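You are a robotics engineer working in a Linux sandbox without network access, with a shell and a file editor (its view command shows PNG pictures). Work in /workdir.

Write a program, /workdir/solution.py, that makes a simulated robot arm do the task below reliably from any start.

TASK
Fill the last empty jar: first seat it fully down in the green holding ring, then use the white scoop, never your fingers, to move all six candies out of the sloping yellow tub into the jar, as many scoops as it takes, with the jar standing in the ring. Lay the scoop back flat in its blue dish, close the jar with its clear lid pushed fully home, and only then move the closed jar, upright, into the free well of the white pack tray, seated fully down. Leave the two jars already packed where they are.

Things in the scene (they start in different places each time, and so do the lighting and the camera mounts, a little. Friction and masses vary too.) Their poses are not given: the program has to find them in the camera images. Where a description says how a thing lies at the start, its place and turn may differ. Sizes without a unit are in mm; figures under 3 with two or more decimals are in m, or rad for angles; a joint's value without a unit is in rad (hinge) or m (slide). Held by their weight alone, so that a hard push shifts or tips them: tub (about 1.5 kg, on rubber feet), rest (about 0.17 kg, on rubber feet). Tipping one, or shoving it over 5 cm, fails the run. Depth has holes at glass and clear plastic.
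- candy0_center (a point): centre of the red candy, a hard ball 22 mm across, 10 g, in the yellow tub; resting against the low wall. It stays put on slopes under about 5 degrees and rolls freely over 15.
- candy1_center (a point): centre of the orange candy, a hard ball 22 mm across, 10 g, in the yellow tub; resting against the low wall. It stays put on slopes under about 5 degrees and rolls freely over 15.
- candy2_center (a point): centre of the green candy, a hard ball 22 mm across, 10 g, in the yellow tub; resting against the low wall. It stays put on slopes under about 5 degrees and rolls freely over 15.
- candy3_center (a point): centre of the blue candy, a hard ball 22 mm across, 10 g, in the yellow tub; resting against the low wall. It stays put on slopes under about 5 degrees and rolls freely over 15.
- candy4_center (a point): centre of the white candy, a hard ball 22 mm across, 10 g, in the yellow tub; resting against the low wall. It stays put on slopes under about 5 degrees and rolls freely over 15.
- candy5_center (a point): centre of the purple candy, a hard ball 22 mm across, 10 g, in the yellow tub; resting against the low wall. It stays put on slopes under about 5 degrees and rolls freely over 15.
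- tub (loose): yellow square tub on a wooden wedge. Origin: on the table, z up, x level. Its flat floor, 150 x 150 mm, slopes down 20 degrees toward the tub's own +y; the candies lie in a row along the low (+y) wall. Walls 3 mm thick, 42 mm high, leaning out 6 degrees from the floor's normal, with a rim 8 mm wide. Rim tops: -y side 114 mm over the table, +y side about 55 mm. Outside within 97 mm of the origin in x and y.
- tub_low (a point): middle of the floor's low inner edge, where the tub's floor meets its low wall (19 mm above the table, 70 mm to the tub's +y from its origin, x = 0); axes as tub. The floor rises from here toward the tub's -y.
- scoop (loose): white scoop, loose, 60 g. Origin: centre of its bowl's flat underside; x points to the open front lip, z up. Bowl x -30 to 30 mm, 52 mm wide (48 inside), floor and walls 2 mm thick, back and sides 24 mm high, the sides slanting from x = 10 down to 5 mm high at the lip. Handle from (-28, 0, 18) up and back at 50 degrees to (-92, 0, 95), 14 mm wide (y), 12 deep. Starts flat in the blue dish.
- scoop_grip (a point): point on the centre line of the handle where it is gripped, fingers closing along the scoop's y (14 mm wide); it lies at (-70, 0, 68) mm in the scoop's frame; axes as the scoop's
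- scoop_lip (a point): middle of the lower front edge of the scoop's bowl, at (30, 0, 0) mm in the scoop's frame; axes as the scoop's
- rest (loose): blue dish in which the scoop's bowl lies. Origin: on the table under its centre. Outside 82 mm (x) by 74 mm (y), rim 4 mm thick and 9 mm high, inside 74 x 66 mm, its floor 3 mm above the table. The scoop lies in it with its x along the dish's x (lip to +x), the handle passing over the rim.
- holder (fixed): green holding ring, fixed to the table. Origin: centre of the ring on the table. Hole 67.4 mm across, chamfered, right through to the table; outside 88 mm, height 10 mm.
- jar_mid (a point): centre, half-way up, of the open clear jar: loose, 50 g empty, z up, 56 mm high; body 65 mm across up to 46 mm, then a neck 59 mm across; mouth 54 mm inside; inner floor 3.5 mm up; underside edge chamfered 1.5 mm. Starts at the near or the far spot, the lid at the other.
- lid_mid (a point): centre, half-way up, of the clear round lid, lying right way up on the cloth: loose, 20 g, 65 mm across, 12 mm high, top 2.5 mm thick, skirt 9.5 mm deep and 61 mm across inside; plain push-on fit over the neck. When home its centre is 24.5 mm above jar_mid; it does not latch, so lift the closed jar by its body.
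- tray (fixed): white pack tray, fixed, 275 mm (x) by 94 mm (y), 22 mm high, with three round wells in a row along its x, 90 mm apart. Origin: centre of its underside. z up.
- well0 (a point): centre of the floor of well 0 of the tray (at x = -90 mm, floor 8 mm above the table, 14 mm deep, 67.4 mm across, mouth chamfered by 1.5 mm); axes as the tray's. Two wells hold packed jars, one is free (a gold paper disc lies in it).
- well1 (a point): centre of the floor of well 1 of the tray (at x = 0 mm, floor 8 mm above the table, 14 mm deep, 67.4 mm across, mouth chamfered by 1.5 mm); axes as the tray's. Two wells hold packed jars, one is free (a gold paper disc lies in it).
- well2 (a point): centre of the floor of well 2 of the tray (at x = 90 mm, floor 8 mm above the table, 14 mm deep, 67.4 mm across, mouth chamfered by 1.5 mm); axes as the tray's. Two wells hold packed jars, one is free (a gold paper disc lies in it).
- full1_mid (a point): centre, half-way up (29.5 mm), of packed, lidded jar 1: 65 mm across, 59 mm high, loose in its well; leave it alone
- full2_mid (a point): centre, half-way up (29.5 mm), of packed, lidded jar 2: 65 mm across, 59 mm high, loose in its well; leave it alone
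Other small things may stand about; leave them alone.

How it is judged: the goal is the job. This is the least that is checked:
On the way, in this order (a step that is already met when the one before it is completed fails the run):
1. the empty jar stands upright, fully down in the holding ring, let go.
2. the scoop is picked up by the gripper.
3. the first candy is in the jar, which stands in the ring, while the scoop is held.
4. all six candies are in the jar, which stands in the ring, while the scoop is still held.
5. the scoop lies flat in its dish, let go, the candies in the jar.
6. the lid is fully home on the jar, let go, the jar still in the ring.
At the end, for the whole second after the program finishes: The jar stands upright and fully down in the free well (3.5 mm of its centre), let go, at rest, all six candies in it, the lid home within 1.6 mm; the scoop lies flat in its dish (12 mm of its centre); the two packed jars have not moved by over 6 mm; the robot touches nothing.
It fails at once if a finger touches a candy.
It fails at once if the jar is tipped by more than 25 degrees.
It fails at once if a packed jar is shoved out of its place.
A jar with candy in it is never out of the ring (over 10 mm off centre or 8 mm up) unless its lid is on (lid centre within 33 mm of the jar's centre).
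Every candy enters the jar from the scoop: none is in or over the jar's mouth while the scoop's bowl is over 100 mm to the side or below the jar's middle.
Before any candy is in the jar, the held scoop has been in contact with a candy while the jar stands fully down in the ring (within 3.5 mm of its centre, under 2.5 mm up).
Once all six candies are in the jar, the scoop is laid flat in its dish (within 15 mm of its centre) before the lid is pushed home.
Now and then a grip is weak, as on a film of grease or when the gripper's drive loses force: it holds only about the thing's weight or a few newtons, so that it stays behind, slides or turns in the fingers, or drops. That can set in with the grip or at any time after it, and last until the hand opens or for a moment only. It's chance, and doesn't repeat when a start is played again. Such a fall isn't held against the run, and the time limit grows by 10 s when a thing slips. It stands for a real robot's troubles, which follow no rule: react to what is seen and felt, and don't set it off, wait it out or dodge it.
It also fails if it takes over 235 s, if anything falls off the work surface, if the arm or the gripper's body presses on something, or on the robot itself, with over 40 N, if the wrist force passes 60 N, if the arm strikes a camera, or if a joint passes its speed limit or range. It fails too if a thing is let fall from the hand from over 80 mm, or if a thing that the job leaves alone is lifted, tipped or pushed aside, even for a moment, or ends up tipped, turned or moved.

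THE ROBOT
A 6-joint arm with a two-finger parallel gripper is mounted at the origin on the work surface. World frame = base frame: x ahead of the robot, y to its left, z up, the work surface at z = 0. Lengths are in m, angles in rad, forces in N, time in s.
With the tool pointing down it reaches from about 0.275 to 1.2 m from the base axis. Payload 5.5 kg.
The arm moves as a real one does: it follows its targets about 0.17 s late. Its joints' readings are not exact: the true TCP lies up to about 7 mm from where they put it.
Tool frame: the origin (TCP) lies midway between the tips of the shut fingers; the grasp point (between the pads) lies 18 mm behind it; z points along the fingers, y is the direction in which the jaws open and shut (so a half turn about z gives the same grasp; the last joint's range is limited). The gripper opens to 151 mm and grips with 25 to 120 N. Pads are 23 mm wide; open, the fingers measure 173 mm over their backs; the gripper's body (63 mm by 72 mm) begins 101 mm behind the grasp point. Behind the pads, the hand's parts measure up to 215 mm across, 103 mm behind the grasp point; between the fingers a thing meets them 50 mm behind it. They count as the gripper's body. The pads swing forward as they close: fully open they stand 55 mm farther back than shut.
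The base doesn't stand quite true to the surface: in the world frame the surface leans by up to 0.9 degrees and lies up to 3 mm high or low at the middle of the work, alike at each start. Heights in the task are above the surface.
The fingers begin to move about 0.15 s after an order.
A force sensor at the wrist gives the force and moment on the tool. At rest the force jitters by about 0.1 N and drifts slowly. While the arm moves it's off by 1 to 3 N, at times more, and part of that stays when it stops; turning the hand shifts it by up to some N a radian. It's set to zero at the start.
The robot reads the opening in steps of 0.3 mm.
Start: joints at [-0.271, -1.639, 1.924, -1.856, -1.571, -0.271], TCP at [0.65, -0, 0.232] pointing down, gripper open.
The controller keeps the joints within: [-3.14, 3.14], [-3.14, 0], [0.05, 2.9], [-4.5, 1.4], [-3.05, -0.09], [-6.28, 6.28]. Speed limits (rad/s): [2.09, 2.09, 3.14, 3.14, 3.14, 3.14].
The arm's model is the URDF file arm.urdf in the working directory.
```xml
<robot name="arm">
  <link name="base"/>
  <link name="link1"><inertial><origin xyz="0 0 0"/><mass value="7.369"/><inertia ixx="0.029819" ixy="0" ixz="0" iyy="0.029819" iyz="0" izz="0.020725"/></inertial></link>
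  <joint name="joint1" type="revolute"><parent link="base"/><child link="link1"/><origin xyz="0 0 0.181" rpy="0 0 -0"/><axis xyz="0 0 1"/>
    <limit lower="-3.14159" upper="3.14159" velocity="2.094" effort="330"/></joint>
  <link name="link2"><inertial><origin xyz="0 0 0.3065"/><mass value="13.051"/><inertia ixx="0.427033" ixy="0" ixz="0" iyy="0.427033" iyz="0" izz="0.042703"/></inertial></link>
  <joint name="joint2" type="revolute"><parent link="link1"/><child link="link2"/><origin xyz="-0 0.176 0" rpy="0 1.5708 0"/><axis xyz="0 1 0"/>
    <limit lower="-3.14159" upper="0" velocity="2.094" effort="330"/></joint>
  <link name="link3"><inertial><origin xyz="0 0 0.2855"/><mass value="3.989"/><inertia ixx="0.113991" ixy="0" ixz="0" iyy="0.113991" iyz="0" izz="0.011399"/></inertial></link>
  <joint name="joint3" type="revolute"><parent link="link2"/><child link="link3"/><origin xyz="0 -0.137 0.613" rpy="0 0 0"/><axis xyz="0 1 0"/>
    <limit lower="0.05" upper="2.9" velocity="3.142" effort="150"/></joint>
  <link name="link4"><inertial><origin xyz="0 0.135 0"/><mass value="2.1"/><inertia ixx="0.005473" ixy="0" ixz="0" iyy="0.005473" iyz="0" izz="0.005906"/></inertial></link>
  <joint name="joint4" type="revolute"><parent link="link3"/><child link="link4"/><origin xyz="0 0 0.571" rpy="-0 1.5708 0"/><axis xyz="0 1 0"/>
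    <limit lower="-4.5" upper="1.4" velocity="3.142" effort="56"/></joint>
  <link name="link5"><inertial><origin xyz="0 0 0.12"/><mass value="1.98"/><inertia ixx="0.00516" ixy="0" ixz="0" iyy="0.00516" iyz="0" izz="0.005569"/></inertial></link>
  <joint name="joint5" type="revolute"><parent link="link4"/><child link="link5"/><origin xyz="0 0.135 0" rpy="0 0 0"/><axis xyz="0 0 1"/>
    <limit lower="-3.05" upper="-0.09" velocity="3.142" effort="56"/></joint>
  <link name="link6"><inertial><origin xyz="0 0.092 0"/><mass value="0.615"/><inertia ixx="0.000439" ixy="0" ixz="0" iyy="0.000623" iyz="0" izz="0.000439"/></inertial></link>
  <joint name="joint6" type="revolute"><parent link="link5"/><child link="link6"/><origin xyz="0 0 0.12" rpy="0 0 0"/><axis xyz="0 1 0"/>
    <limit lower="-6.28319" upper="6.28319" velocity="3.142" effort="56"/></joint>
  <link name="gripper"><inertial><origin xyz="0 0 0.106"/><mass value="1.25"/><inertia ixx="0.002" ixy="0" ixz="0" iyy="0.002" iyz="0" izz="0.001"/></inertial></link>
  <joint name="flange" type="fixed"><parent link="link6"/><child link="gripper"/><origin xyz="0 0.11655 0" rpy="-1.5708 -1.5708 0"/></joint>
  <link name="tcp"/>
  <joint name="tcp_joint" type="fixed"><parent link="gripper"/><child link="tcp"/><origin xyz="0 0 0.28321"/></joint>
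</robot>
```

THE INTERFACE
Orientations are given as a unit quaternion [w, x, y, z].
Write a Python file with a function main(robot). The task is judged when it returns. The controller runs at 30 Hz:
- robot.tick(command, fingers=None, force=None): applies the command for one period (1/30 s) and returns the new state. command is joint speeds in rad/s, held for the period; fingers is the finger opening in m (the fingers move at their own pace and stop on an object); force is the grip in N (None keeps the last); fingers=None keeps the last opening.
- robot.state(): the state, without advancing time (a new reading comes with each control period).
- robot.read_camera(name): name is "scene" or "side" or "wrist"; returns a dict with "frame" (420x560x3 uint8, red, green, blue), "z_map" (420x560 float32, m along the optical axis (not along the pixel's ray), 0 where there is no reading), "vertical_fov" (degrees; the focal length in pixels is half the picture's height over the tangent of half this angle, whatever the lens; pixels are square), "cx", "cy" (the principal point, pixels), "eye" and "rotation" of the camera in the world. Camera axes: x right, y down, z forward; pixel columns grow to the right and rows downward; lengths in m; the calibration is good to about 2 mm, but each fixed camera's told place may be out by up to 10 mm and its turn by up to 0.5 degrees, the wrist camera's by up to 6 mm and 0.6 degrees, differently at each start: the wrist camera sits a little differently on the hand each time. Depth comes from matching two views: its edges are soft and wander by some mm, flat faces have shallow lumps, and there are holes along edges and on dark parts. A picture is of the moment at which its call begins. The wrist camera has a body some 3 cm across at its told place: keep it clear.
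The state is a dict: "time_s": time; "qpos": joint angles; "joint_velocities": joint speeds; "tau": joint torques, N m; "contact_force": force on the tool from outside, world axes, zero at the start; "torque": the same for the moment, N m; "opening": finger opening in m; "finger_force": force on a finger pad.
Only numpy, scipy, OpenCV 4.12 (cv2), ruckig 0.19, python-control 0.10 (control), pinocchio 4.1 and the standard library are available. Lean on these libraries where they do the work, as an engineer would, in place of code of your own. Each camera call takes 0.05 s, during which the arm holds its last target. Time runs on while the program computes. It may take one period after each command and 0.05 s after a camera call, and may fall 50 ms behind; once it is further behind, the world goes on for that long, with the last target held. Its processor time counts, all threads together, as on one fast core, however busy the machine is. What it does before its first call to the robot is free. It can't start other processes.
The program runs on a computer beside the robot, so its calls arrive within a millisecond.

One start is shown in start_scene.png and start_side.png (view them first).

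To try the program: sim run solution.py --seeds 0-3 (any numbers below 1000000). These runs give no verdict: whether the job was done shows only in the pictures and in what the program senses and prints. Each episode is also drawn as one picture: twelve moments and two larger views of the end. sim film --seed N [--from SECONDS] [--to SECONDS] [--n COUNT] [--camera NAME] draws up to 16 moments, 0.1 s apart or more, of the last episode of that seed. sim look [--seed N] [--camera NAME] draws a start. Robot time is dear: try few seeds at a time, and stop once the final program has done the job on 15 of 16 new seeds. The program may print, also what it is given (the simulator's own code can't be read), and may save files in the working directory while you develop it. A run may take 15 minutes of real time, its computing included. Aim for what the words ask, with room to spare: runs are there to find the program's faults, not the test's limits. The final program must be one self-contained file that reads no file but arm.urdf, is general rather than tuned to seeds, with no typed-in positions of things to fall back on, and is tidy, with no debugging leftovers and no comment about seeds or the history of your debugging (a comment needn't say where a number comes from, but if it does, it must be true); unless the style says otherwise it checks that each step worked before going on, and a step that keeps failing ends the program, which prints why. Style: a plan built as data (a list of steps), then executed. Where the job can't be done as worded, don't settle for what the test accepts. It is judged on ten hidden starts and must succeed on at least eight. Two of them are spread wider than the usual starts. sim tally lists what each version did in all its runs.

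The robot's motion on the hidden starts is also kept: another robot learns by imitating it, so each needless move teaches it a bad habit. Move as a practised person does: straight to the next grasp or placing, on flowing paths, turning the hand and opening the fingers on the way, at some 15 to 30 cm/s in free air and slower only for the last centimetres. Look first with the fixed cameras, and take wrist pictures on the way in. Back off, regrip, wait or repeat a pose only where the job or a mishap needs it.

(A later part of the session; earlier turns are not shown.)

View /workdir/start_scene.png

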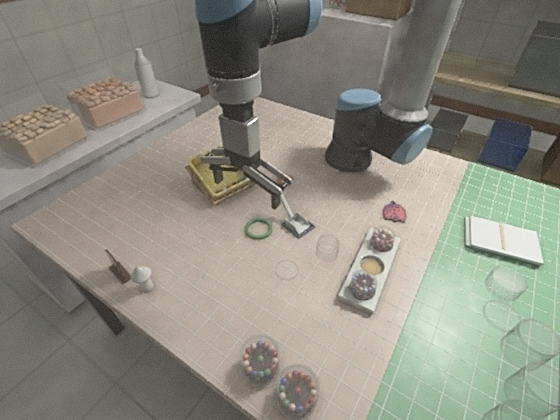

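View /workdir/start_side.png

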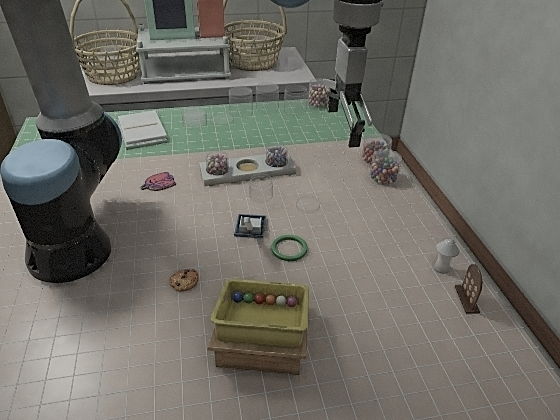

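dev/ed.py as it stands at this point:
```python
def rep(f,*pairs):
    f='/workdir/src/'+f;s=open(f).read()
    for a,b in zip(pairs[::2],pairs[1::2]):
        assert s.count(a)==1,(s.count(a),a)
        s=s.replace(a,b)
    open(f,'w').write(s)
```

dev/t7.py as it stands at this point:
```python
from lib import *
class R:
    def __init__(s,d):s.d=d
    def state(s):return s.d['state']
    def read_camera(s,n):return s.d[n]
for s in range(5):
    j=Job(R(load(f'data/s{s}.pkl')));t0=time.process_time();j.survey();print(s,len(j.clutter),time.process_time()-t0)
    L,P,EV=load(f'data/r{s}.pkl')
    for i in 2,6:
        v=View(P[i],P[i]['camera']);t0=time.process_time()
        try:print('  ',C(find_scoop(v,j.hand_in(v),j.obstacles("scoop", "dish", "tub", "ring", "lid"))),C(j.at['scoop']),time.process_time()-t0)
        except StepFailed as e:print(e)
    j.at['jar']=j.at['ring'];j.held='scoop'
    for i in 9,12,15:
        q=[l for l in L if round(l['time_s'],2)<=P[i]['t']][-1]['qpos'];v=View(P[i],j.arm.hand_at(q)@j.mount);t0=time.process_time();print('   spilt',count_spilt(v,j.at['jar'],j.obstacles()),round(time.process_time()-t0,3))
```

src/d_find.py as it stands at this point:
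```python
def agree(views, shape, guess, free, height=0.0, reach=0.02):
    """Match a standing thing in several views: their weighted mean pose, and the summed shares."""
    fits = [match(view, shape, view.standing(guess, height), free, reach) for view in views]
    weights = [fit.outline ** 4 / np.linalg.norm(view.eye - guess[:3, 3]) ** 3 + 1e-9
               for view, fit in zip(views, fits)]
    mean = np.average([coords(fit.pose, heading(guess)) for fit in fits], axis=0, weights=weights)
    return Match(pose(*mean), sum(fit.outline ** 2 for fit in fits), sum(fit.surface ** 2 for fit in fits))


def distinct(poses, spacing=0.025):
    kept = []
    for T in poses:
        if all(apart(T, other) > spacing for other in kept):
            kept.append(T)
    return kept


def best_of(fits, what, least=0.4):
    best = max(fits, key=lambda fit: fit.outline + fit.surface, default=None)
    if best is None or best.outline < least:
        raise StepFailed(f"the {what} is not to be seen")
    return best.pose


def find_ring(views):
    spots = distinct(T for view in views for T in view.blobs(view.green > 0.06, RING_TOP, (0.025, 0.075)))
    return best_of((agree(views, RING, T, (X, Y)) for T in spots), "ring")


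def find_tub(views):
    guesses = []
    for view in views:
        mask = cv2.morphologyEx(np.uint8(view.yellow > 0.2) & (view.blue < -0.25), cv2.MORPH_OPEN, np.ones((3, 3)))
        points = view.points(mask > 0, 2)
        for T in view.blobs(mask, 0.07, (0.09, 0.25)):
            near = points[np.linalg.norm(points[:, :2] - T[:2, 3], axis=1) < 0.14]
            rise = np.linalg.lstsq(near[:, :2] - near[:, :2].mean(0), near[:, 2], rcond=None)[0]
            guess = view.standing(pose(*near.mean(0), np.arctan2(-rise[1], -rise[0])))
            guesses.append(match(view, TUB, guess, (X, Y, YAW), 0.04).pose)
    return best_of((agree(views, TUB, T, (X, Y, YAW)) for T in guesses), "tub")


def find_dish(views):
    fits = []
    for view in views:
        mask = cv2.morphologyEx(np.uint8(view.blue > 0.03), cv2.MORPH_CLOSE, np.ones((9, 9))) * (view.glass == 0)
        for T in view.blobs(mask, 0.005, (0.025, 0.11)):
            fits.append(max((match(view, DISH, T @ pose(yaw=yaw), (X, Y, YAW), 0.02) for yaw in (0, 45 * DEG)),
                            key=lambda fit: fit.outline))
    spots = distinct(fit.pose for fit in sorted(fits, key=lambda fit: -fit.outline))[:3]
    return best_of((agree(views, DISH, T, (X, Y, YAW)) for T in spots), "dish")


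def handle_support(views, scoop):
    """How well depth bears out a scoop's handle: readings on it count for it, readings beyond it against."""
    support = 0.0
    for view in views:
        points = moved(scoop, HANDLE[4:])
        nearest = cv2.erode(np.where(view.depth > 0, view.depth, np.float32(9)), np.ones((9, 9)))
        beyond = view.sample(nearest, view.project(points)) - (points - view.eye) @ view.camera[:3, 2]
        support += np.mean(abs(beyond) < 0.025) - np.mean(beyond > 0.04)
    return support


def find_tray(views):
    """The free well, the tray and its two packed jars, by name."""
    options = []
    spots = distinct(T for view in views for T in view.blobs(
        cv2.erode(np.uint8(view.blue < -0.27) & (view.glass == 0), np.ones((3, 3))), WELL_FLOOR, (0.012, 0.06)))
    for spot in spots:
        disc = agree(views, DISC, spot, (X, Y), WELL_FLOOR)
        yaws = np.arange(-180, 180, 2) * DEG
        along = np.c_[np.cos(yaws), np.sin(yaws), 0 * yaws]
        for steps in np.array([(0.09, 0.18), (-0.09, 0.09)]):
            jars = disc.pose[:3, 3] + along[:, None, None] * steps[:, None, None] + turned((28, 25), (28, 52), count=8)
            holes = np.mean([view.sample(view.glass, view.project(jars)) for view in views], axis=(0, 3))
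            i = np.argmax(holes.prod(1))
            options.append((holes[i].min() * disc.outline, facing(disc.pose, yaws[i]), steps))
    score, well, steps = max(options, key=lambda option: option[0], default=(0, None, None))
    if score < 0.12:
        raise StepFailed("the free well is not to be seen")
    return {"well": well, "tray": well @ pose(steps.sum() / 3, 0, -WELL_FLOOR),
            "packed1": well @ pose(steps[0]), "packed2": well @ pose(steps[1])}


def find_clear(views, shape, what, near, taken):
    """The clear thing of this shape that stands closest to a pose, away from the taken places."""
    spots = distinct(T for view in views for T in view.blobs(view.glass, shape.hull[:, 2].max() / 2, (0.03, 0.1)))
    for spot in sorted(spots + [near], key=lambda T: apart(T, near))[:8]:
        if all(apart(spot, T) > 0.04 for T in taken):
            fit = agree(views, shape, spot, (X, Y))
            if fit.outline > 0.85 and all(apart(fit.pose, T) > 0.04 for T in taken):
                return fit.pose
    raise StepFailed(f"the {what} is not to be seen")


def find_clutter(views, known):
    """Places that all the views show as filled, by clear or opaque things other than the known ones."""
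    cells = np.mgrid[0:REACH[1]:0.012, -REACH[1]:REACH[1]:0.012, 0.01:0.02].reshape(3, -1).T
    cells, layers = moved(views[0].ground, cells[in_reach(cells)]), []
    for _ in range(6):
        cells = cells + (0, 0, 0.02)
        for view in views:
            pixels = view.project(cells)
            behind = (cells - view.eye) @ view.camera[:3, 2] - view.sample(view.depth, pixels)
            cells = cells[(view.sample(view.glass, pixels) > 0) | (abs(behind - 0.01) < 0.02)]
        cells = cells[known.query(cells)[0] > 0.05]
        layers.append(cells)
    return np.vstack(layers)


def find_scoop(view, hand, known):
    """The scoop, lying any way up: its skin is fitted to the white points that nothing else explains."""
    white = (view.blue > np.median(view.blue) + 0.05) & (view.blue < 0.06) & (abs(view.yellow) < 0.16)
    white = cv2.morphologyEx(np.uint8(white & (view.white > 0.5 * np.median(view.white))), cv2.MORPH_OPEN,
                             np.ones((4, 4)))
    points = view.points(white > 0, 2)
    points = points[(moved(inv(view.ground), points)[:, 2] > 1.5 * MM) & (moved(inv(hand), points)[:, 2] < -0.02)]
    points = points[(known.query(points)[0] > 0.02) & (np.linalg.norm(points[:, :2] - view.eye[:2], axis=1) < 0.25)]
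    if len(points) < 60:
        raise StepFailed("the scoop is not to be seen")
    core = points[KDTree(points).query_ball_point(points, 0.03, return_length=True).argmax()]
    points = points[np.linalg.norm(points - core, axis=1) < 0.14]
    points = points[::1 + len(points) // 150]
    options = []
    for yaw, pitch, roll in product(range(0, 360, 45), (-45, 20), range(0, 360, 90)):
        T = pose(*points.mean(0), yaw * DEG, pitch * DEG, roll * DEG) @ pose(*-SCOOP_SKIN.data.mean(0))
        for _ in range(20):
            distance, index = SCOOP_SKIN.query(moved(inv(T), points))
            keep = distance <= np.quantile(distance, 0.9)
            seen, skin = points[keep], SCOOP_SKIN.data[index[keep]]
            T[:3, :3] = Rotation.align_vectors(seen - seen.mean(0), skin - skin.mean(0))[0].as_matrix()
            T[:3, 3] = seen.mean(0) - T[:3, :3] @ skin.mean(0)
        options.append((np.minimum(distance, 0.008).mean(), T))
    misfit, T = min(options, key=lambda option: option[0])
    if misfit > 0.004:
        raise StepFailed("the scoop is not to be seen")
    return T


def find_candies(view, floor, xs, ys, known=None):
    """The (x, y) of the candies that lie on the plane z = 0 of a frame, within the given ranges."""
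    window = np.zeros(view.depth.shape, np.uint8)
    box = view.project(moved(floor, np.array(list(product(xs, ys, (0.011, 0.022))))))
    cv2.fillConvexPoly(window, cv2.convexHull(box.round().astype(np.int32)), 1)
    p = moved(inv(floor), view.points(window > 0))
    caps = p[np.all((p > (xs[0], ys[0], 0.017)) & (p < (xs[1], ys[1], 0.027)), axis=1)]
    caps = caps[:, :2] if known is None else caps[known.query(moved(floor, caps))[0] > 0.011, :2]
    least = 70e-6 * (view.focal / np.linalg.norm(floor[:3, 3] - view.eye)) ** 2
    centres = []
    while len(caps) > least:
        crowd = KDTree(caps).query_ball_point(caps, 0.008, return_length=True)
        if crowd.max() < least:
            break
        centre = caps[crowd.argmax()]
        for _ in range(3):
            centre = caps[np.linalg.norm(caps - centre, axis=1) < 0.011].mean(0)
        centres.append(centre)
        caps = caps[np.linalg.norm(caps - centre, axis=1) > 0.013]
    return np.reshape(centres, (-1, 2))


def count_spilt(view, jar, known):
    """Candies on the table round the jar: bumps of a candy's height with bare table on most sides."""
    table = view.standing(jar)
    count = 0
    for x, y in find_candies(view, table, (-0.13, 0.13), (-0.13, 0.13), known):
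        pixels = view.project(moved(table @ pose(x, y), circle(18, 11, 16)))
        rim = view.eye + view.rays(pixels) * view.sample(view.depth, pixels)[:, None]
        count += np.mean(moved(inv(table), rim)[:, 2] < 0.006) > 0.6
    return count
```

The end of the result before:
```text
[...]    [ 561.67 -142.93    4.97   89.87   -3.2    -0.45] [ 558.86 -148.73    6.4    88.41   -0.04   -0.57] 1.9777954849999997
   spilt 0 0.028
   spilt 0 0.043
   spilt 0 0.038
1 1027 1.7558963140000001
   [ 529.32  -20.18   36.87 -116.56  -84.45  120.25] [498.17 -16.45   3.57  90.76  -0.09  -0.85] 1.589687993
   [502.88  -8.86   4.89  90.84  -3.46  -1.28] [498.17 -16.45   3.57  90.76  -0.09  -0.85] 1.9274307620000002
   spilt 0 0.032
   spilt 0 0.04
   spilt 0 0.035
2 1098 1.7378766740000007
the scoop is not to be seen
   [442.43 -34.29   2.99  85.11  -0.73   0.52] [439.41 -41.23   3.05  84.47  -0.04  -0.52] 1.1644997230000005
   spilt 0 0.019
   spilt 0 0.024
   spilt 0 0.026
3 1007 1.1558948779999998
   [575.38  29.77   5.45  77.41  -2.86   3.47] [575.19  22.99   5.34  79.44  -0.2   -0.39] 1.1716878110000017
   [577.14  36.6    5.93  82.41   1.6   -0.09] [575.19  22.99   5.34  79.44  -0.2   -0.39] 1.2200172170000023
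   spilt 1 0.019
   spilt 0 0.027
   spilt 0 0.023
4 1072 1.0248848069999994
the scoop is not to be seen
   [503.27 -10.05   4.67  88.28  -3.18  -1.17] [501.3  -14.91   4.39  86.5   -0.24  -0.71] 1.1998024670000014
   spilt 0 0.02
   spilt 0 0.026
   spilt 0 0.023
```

```bash
cd /workdir/dev; python3 - <<'E'
from ed import rep
rep('d_find.py','''    misfit, T = min(options, key=lambda option: option[0])
    if misfit > 0.004:
        raise StepFailed("the scoop is not to be seen")
    return T
''','''    options.sort(key=lambda option: option[0])
    best = max((match(view, SCOOP, T, ANY_WAY) for _, T in options[:8]), key=lambda fit: fit.score)
    if best.score > 0.6:
        return best.pose
    if options[0][0] > 0.003:
        raise StepFailed("the scoop is not to be seen")
    return options[0][1]
''','''        rim = view.eye + view.rays(pixels) * view.sample(view.depth, pixels)[:, None]
        count += np.mean(moved(inv(table), rim)[:, 2] < 0.006) > 0.6''','''        rim = view.eye + view.rays(pixels) * view.sample(view.depth, pixels)[:, None]
        print(x, y, moved(inv(table), rim)[:, 2]*1e3)
        count += np.mean(moved(inv(table), rim)[:, 2] < 0.012) > 0.85''',"with bare table on most sides","with nothing as high beside them")
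E
cd ..; python3 dev/t7.py 2>&1 | grep -v "spilt 0"
```

```text
0 1132 1.9725053469999998
the scoop is not to be seen
   [ 560.82 -149.7     4.98   89.6    -0.49   -0.67] [ 558.86 -148.73    6.4    88.41   -0.04   -0.57] 2.4114049050000004
-0.0034634142422575766 -0.013248667634155147 [ 24.5   20.48  -0.44  -0.72   2.03   1.55  -0.97  -0.67 325.39 325.39 325.39 325.39 325.39 325.39 325.39  22.03]
0.015720182495970993 -0.007906415528592996 [325.39 325.39 325.39 325.39  -0.54   0.99   0.44  -1.19  19.41  22.9   18.55  -0.03 325.39 325.39 325.39 325.39]
-0.01054035488596765 0.011047567387979155 [ 18.26   6.74 327.48 327.48 327.48   9.88   8.49   9.62 327.48 327.48  -0.27   3.18  21.86  17.95   0.46   1.41]
0.013082678032670957 -0.010193162288653093 [  0.32  -1.39   1.13  24.6   24.46   6.63  -0.45   9.36  23.66  22.32   0.95 327.48 327.48 327.48 327.48 327.48]
-0.007856424260439763 -0.010490235035468188 [ 22.91   7.62  -1.12   0.54  23.15  25.5   16.62 327.48 327.48 327.48 327.48 327.48 327.48 327.48   4.59  24.61]
0.013970395044059435 0.012261870271226816 [327.48 327.48 327.48 327.48 327.48 327.48 327.48  -0.21  18.05   7.96  -0.75   5.61  18.48   1.04   0.15 327.48]
-0.011666219144973077 0.008817705908045759 [ 40.88  30.46 330.22 330.22 330.22   5.66   9.11  10.47 330.22 330.22 330.22   1.06  21.18  19.7    0.43   3.82]
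-0.005268037683926613 -0.011951422256446749 [ 22.79  18.67  20.22 330.22  19.53  25.35  24.62   2.45 330.22 330.22 330.22  58.61  58.39 330.22  -0.47  24.06]
0.014780982637271654 -0.008292269419308856 [330.22 330.22 330.22  44.08  46.    43.91 330.22   0.34  20.49  23.26  10.24  -0.4  330.22 330.22 330.22 330.22]
1 1027 1.811916957000001
the scoop is not to be seen
   [502.67 -14.55   4.78  90.88  -1.25  -1.87] [498.17 -16.45   3.57  90.76  -0.09  -0.85] 1.2600183549999997
-0.010479506178100369 -0.009434326300330023 [ 21.54  14.19   0.23  -0.06   0.59  -0.55  -1.59  -1.16 307.1  307.1  307.1  307.1  307.1  307.1   -0.73  22.31]
0.012070520229459748 -0.007266757436154851 [307.1  307.1  307.1   -0.5   -1.7   -0.05   0.02   1.43  19.7   21.92   5.16 307.1  307.1  307.1  307.1  307.1 ]
-0.010524138164868269 -0.00946429533515786 [ 22.5   15.2    0.12   1.14  20.9   23.98  23.2    0.18 309.48 309.48 309.48 309.48 309.48 309.48   0.9   23.93]
0.011889346429241176 -0.007720151559520285 [309.48  -0.52  -1.44  -0.48  -0.63  12.21   0.48   1.54  20.83  22.51   6.77 309.48 309.48 309.48 309.48 309.48]
-0.014000513545628384 0.009702746972103314 [ 17.89  24.64 309.48 309.48 309.48 309.48 309.48   6.83   1.49 309.48   0.36   1.5   21.19  19.25  -0.5    0.48]
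0.0016871160246459285 0.017039593623629203 [309.48 309.48 309.48 309.48 309.48 309.48 309.48 309.48 309.48  22.54  23.79   1.98   0.64   3.34  -0.79  -1.74]
0.011791149584184875 -0.007470443320438255 [311.59  -0.88  28.74  32.04  28.21   1.9    0.41   2.08  25.89  23.91  18.64 311.59 311.59 311.59 311.59 311.59]
-0.013448641307162085 0.010383942760702805 [  5.67 311.59 311.59 311.59 311.59 311.59 311.59   6.69 311.59 311.59 311.59  38.47  40.43  21.62  -0.39   1.94]
0.003963356670797923 0.016765534160517064 [311.59 311.59 311.59 311.59 311.59 311.59 311.59 311.59 311.59  22.1   20.32   0.98   0.49  27.77  32.62  27.53]
-0.004380877450446604 -0.012365630796588143 [ 24.43  22.49  18.11   0.21   1.7   24.09  26.67  38.87  41.24  42.06  40.75 311.59 311.59 311.59 311.59  22.9 ]
2 1098 1.1205125869999986
the scoop is not to be seen
   [442.16 -39.18   2.73  83.52  -0.77  -0.82] [439.41 -41.23   3.05  84.47  -0.04  -0.52] 1.3593976320000003
-0.012015358842165482 -0.001683159964616724 [  0.75  -0.22   0.81 306.69 306.69 306.69 306.69 306.69 306.69 306.69 306.69 306.69   0.    20.26  20.7   16.88]
0.004711357902174323 -0.014703714633193813 [ -1.3    1.13  -0.52  -2.05   0.     0.34  20.83  24.13  17.4    1.37 306.69 306.69 306.69 306.69 306.69 306.69]
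-0.012612933481043243 -0.002047949501527642 [ -0.16   7.28  24.    24.8  309.3  309.3  309.3  309.3  309.3  309.3  309.3  309.3  309.3   16.85  23.38  16.75]
0.0055334109669295225 -0.014198658008318002 [ -0.12  19.45  25.55  22.18   1.46   9.37  19.78  23.84  23.51   0.98 309.3  309.3  309.3  309.3  309.3  309.3 ]
-0.0010523705766876373 0.014055177719291987 [309.3  309.3  309.3  309.3  309.3  309.3  309.3  309.3  309.3    0.35  20.19  21.29   2.41  -0.25  15.67  21.3 ]
0.017957961114430928 0.0049471231692773425 [  8.67 309.3  309.3  309.3  309.3  309.3  309.3   23.73  20.98  -1.34  13.84  19.24   0.26  -0.04 309.3  309.3 ]
-0.012356105304008276 -0.0007989496511214539 [ -0.11   0.64  19.82  23.25 311.35 311.35 311.35 311.35 311.35 311.35 311.35  28.91  40.53  39.05  22.73  16.49]
0.009437664335430817 -0.011729390904896784 [ 18.84  22.16  22.26  24.25  27.13  -2.26   4.5   21.86  31.07  40.05  42.59  29.67 311.35 311.35 311.35 311.35]
-0.0044618058859059555 0.015411955740536698 [311.35 311.35 311.35 311.35  10.29   9.18   9.13   3.71 311.35   0.93  18.53  20.16  16.67   0.13   7.17  27.71]
0.01906926396069448 0.0033235426742042815 [  9.27   9.75 311.35 311.35 311.35 311.35 311.35  19.63   0.33  -0.22  17.87  19.21  17.29  12.35 311.35 311.35]
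3 1007 1.6370204709999996
   [574.56  24.05   5.7   81.64  -1.02  -1.52] [575.19  22.99   5.34  79.44  -0.2   -0.39] 1.762516479000002
   [576.5   28.72   5.94  80.7   -1.08  -0.88] [575.19  22.99   5.34  79.44  -0.2   -0.39] 1.8486819919999995
-0.01209195363424596 -0.0017477931399295698 [  0.25   1.68   1.9  307.19 307.19 307.19 307.19 307.19   6.67 307.19 307.19  -1.34   0.56  -1.29   0.08   1.36]
0.016178137576118818 0.008519524101959507 [307.19   3.85   5.56   3.44 307.19 307.19 307.19 307.19   0.64   1.56  -0.25  -0.41  -1.28  -0.38  -0.23 307.19]
-0.0019423061185399873 -0.01521302711474877 [ 22.93  21.63  11.35   0.26  18.16  25.25   9.12   0.21  -1.75 309.02 309.02 309.02 309.02 309.02 309.02   9.16]
0.01635931650972476 -0.0056161931839041985 [309.02 309.02  -1.44  21.8   25.73  20.84   3.39  -0.75   1.65  21.72  22.82  12.23 309.02 309.02 309.02 309.02]
-0.009494451951450066 0.007927606737754622 [ 21.42  18.97 309.02 309.02 309.02 309.02 309.02 309.02 309.02 309.02 309.02   0.31   0.78  15.13   0.68  -0.95]
0.012182291865071497 0.012480121937045228 [309.02   3.21   5.1    5.72 309.02 309.02 309.02 309.02 309.02  23.83   0.55   0.78  19.21  22.09   3.6   -1.55]
0.015623760916333647 -0.006539313963848003 [311.27 311.27   6.21  24.89  25.64  36.93  37.56   6.26  13.51  31.84  25.24  13.23 311.27 311.27 311.27 311.27]
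-0.01169736674465613 0.005854385070101086 [ 36.49  37.   311.27 311.27 311.27 311.27 311.27  11.09   3.94 311.27 311.27  37.95  40.5   37.75   7.86   0.38]
0.015203586835774807 0.011640319015371565 [311.27   7.58  11.18   7.94 311.27 311.27 311.27 311.27  37.77  38.58   1.32   2.72  21.12  21.79  -0.27   1.09]
0.0005875073530270496 -0.016523207126086775 [ 24.3   23.22  17.52 311.27  16.7   24.44  30.56  38.35  41.36  39.02 311.27 311.27 311.27  58.7  311.27 311.27]
4 1072 1.4128892919999991
the scoop is not to be seen
   [501.76 -16.48   4.55  86.44  -0.52  -0.62] [501.3  -14.91   4.39  86.5   -0.24  -0.71] 1.7079666650000007
-0.014681555586198918 0.0027474291897635686 [  0.74  -0.09   0.01 312.29 312.29 312.29 312.29 312.29 312.29 312.29 312.29 312.29   0.32  22.19  21.05   0.75]
-0.00021836682436899088 -0.014027831874161146 [ -0.18  -0.37   0.32   0.1    0.24  18.08  22.95  24.09   0.62 312.29 312.29 312.29 312.29 312.29 312.29  -0.36]
-0.014593970993203791 0.0005702185541749077 [  0.78   0.3   24.06  23.67 314.05 314.05 314.05 314.05 314.05 314.05 314.05 314.05   1.4   22.04  22.33  10.64]
0.00046178321968897 -0.014492010312384984 [ 23.48  25.59  21.     2.01  -0.91   9.99  22.86  25.19   8.02 314.05 314.05 314.05 314.05 314.05 314.05  -1.4 ]
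0.017362301073748358 -0.0022933789340820816 [  4.88 314.05 314.05 314.05 314.05 314.05  -0.8    0.85  -0.36  17.32  20.17  -0.2    1.35 314.05 314.05   6.23]
-0.0037092591338378296 0.01582977577866634 [314.05 314.05 314.05 314.05   8.92   8.71 314.05 314.05 314.05   1.56  21.35  20.24   0.43  -0.93   0.51   0.04]
-0.01479766639510399 -0.00010342063596444549 [  0.09   4.13  24.91  24.99 315.73 315.73 315.73 315.73 315.73 315.73 315.73 315.73  -0.18  22.19  21.49   8.93]
0.017281836629203084 -0.00045378881875452343 [  8.82 315.73 315.73 315.73 315.73 315.73  26.22   0.34   0.41   8.55  36.76  40.34  37.37  13.79 315.73   4.81]
-0.003651128413960695 0.015620950883539368 [315.73 315.73 315.73 315.73   9.44   7.58   6.53 315.73 315.73   1.61  22.52  21.09  -0.1   -0.86  21.66  29.09]
-0.0030955141004604106 -0.013460684126541498 [ 31.67  23.79  14.15   4.57   2.13  16.83  23.73  25.22  21.06 315.73 315.73 315.73 315.73  41.96  43.92  40.04]
```

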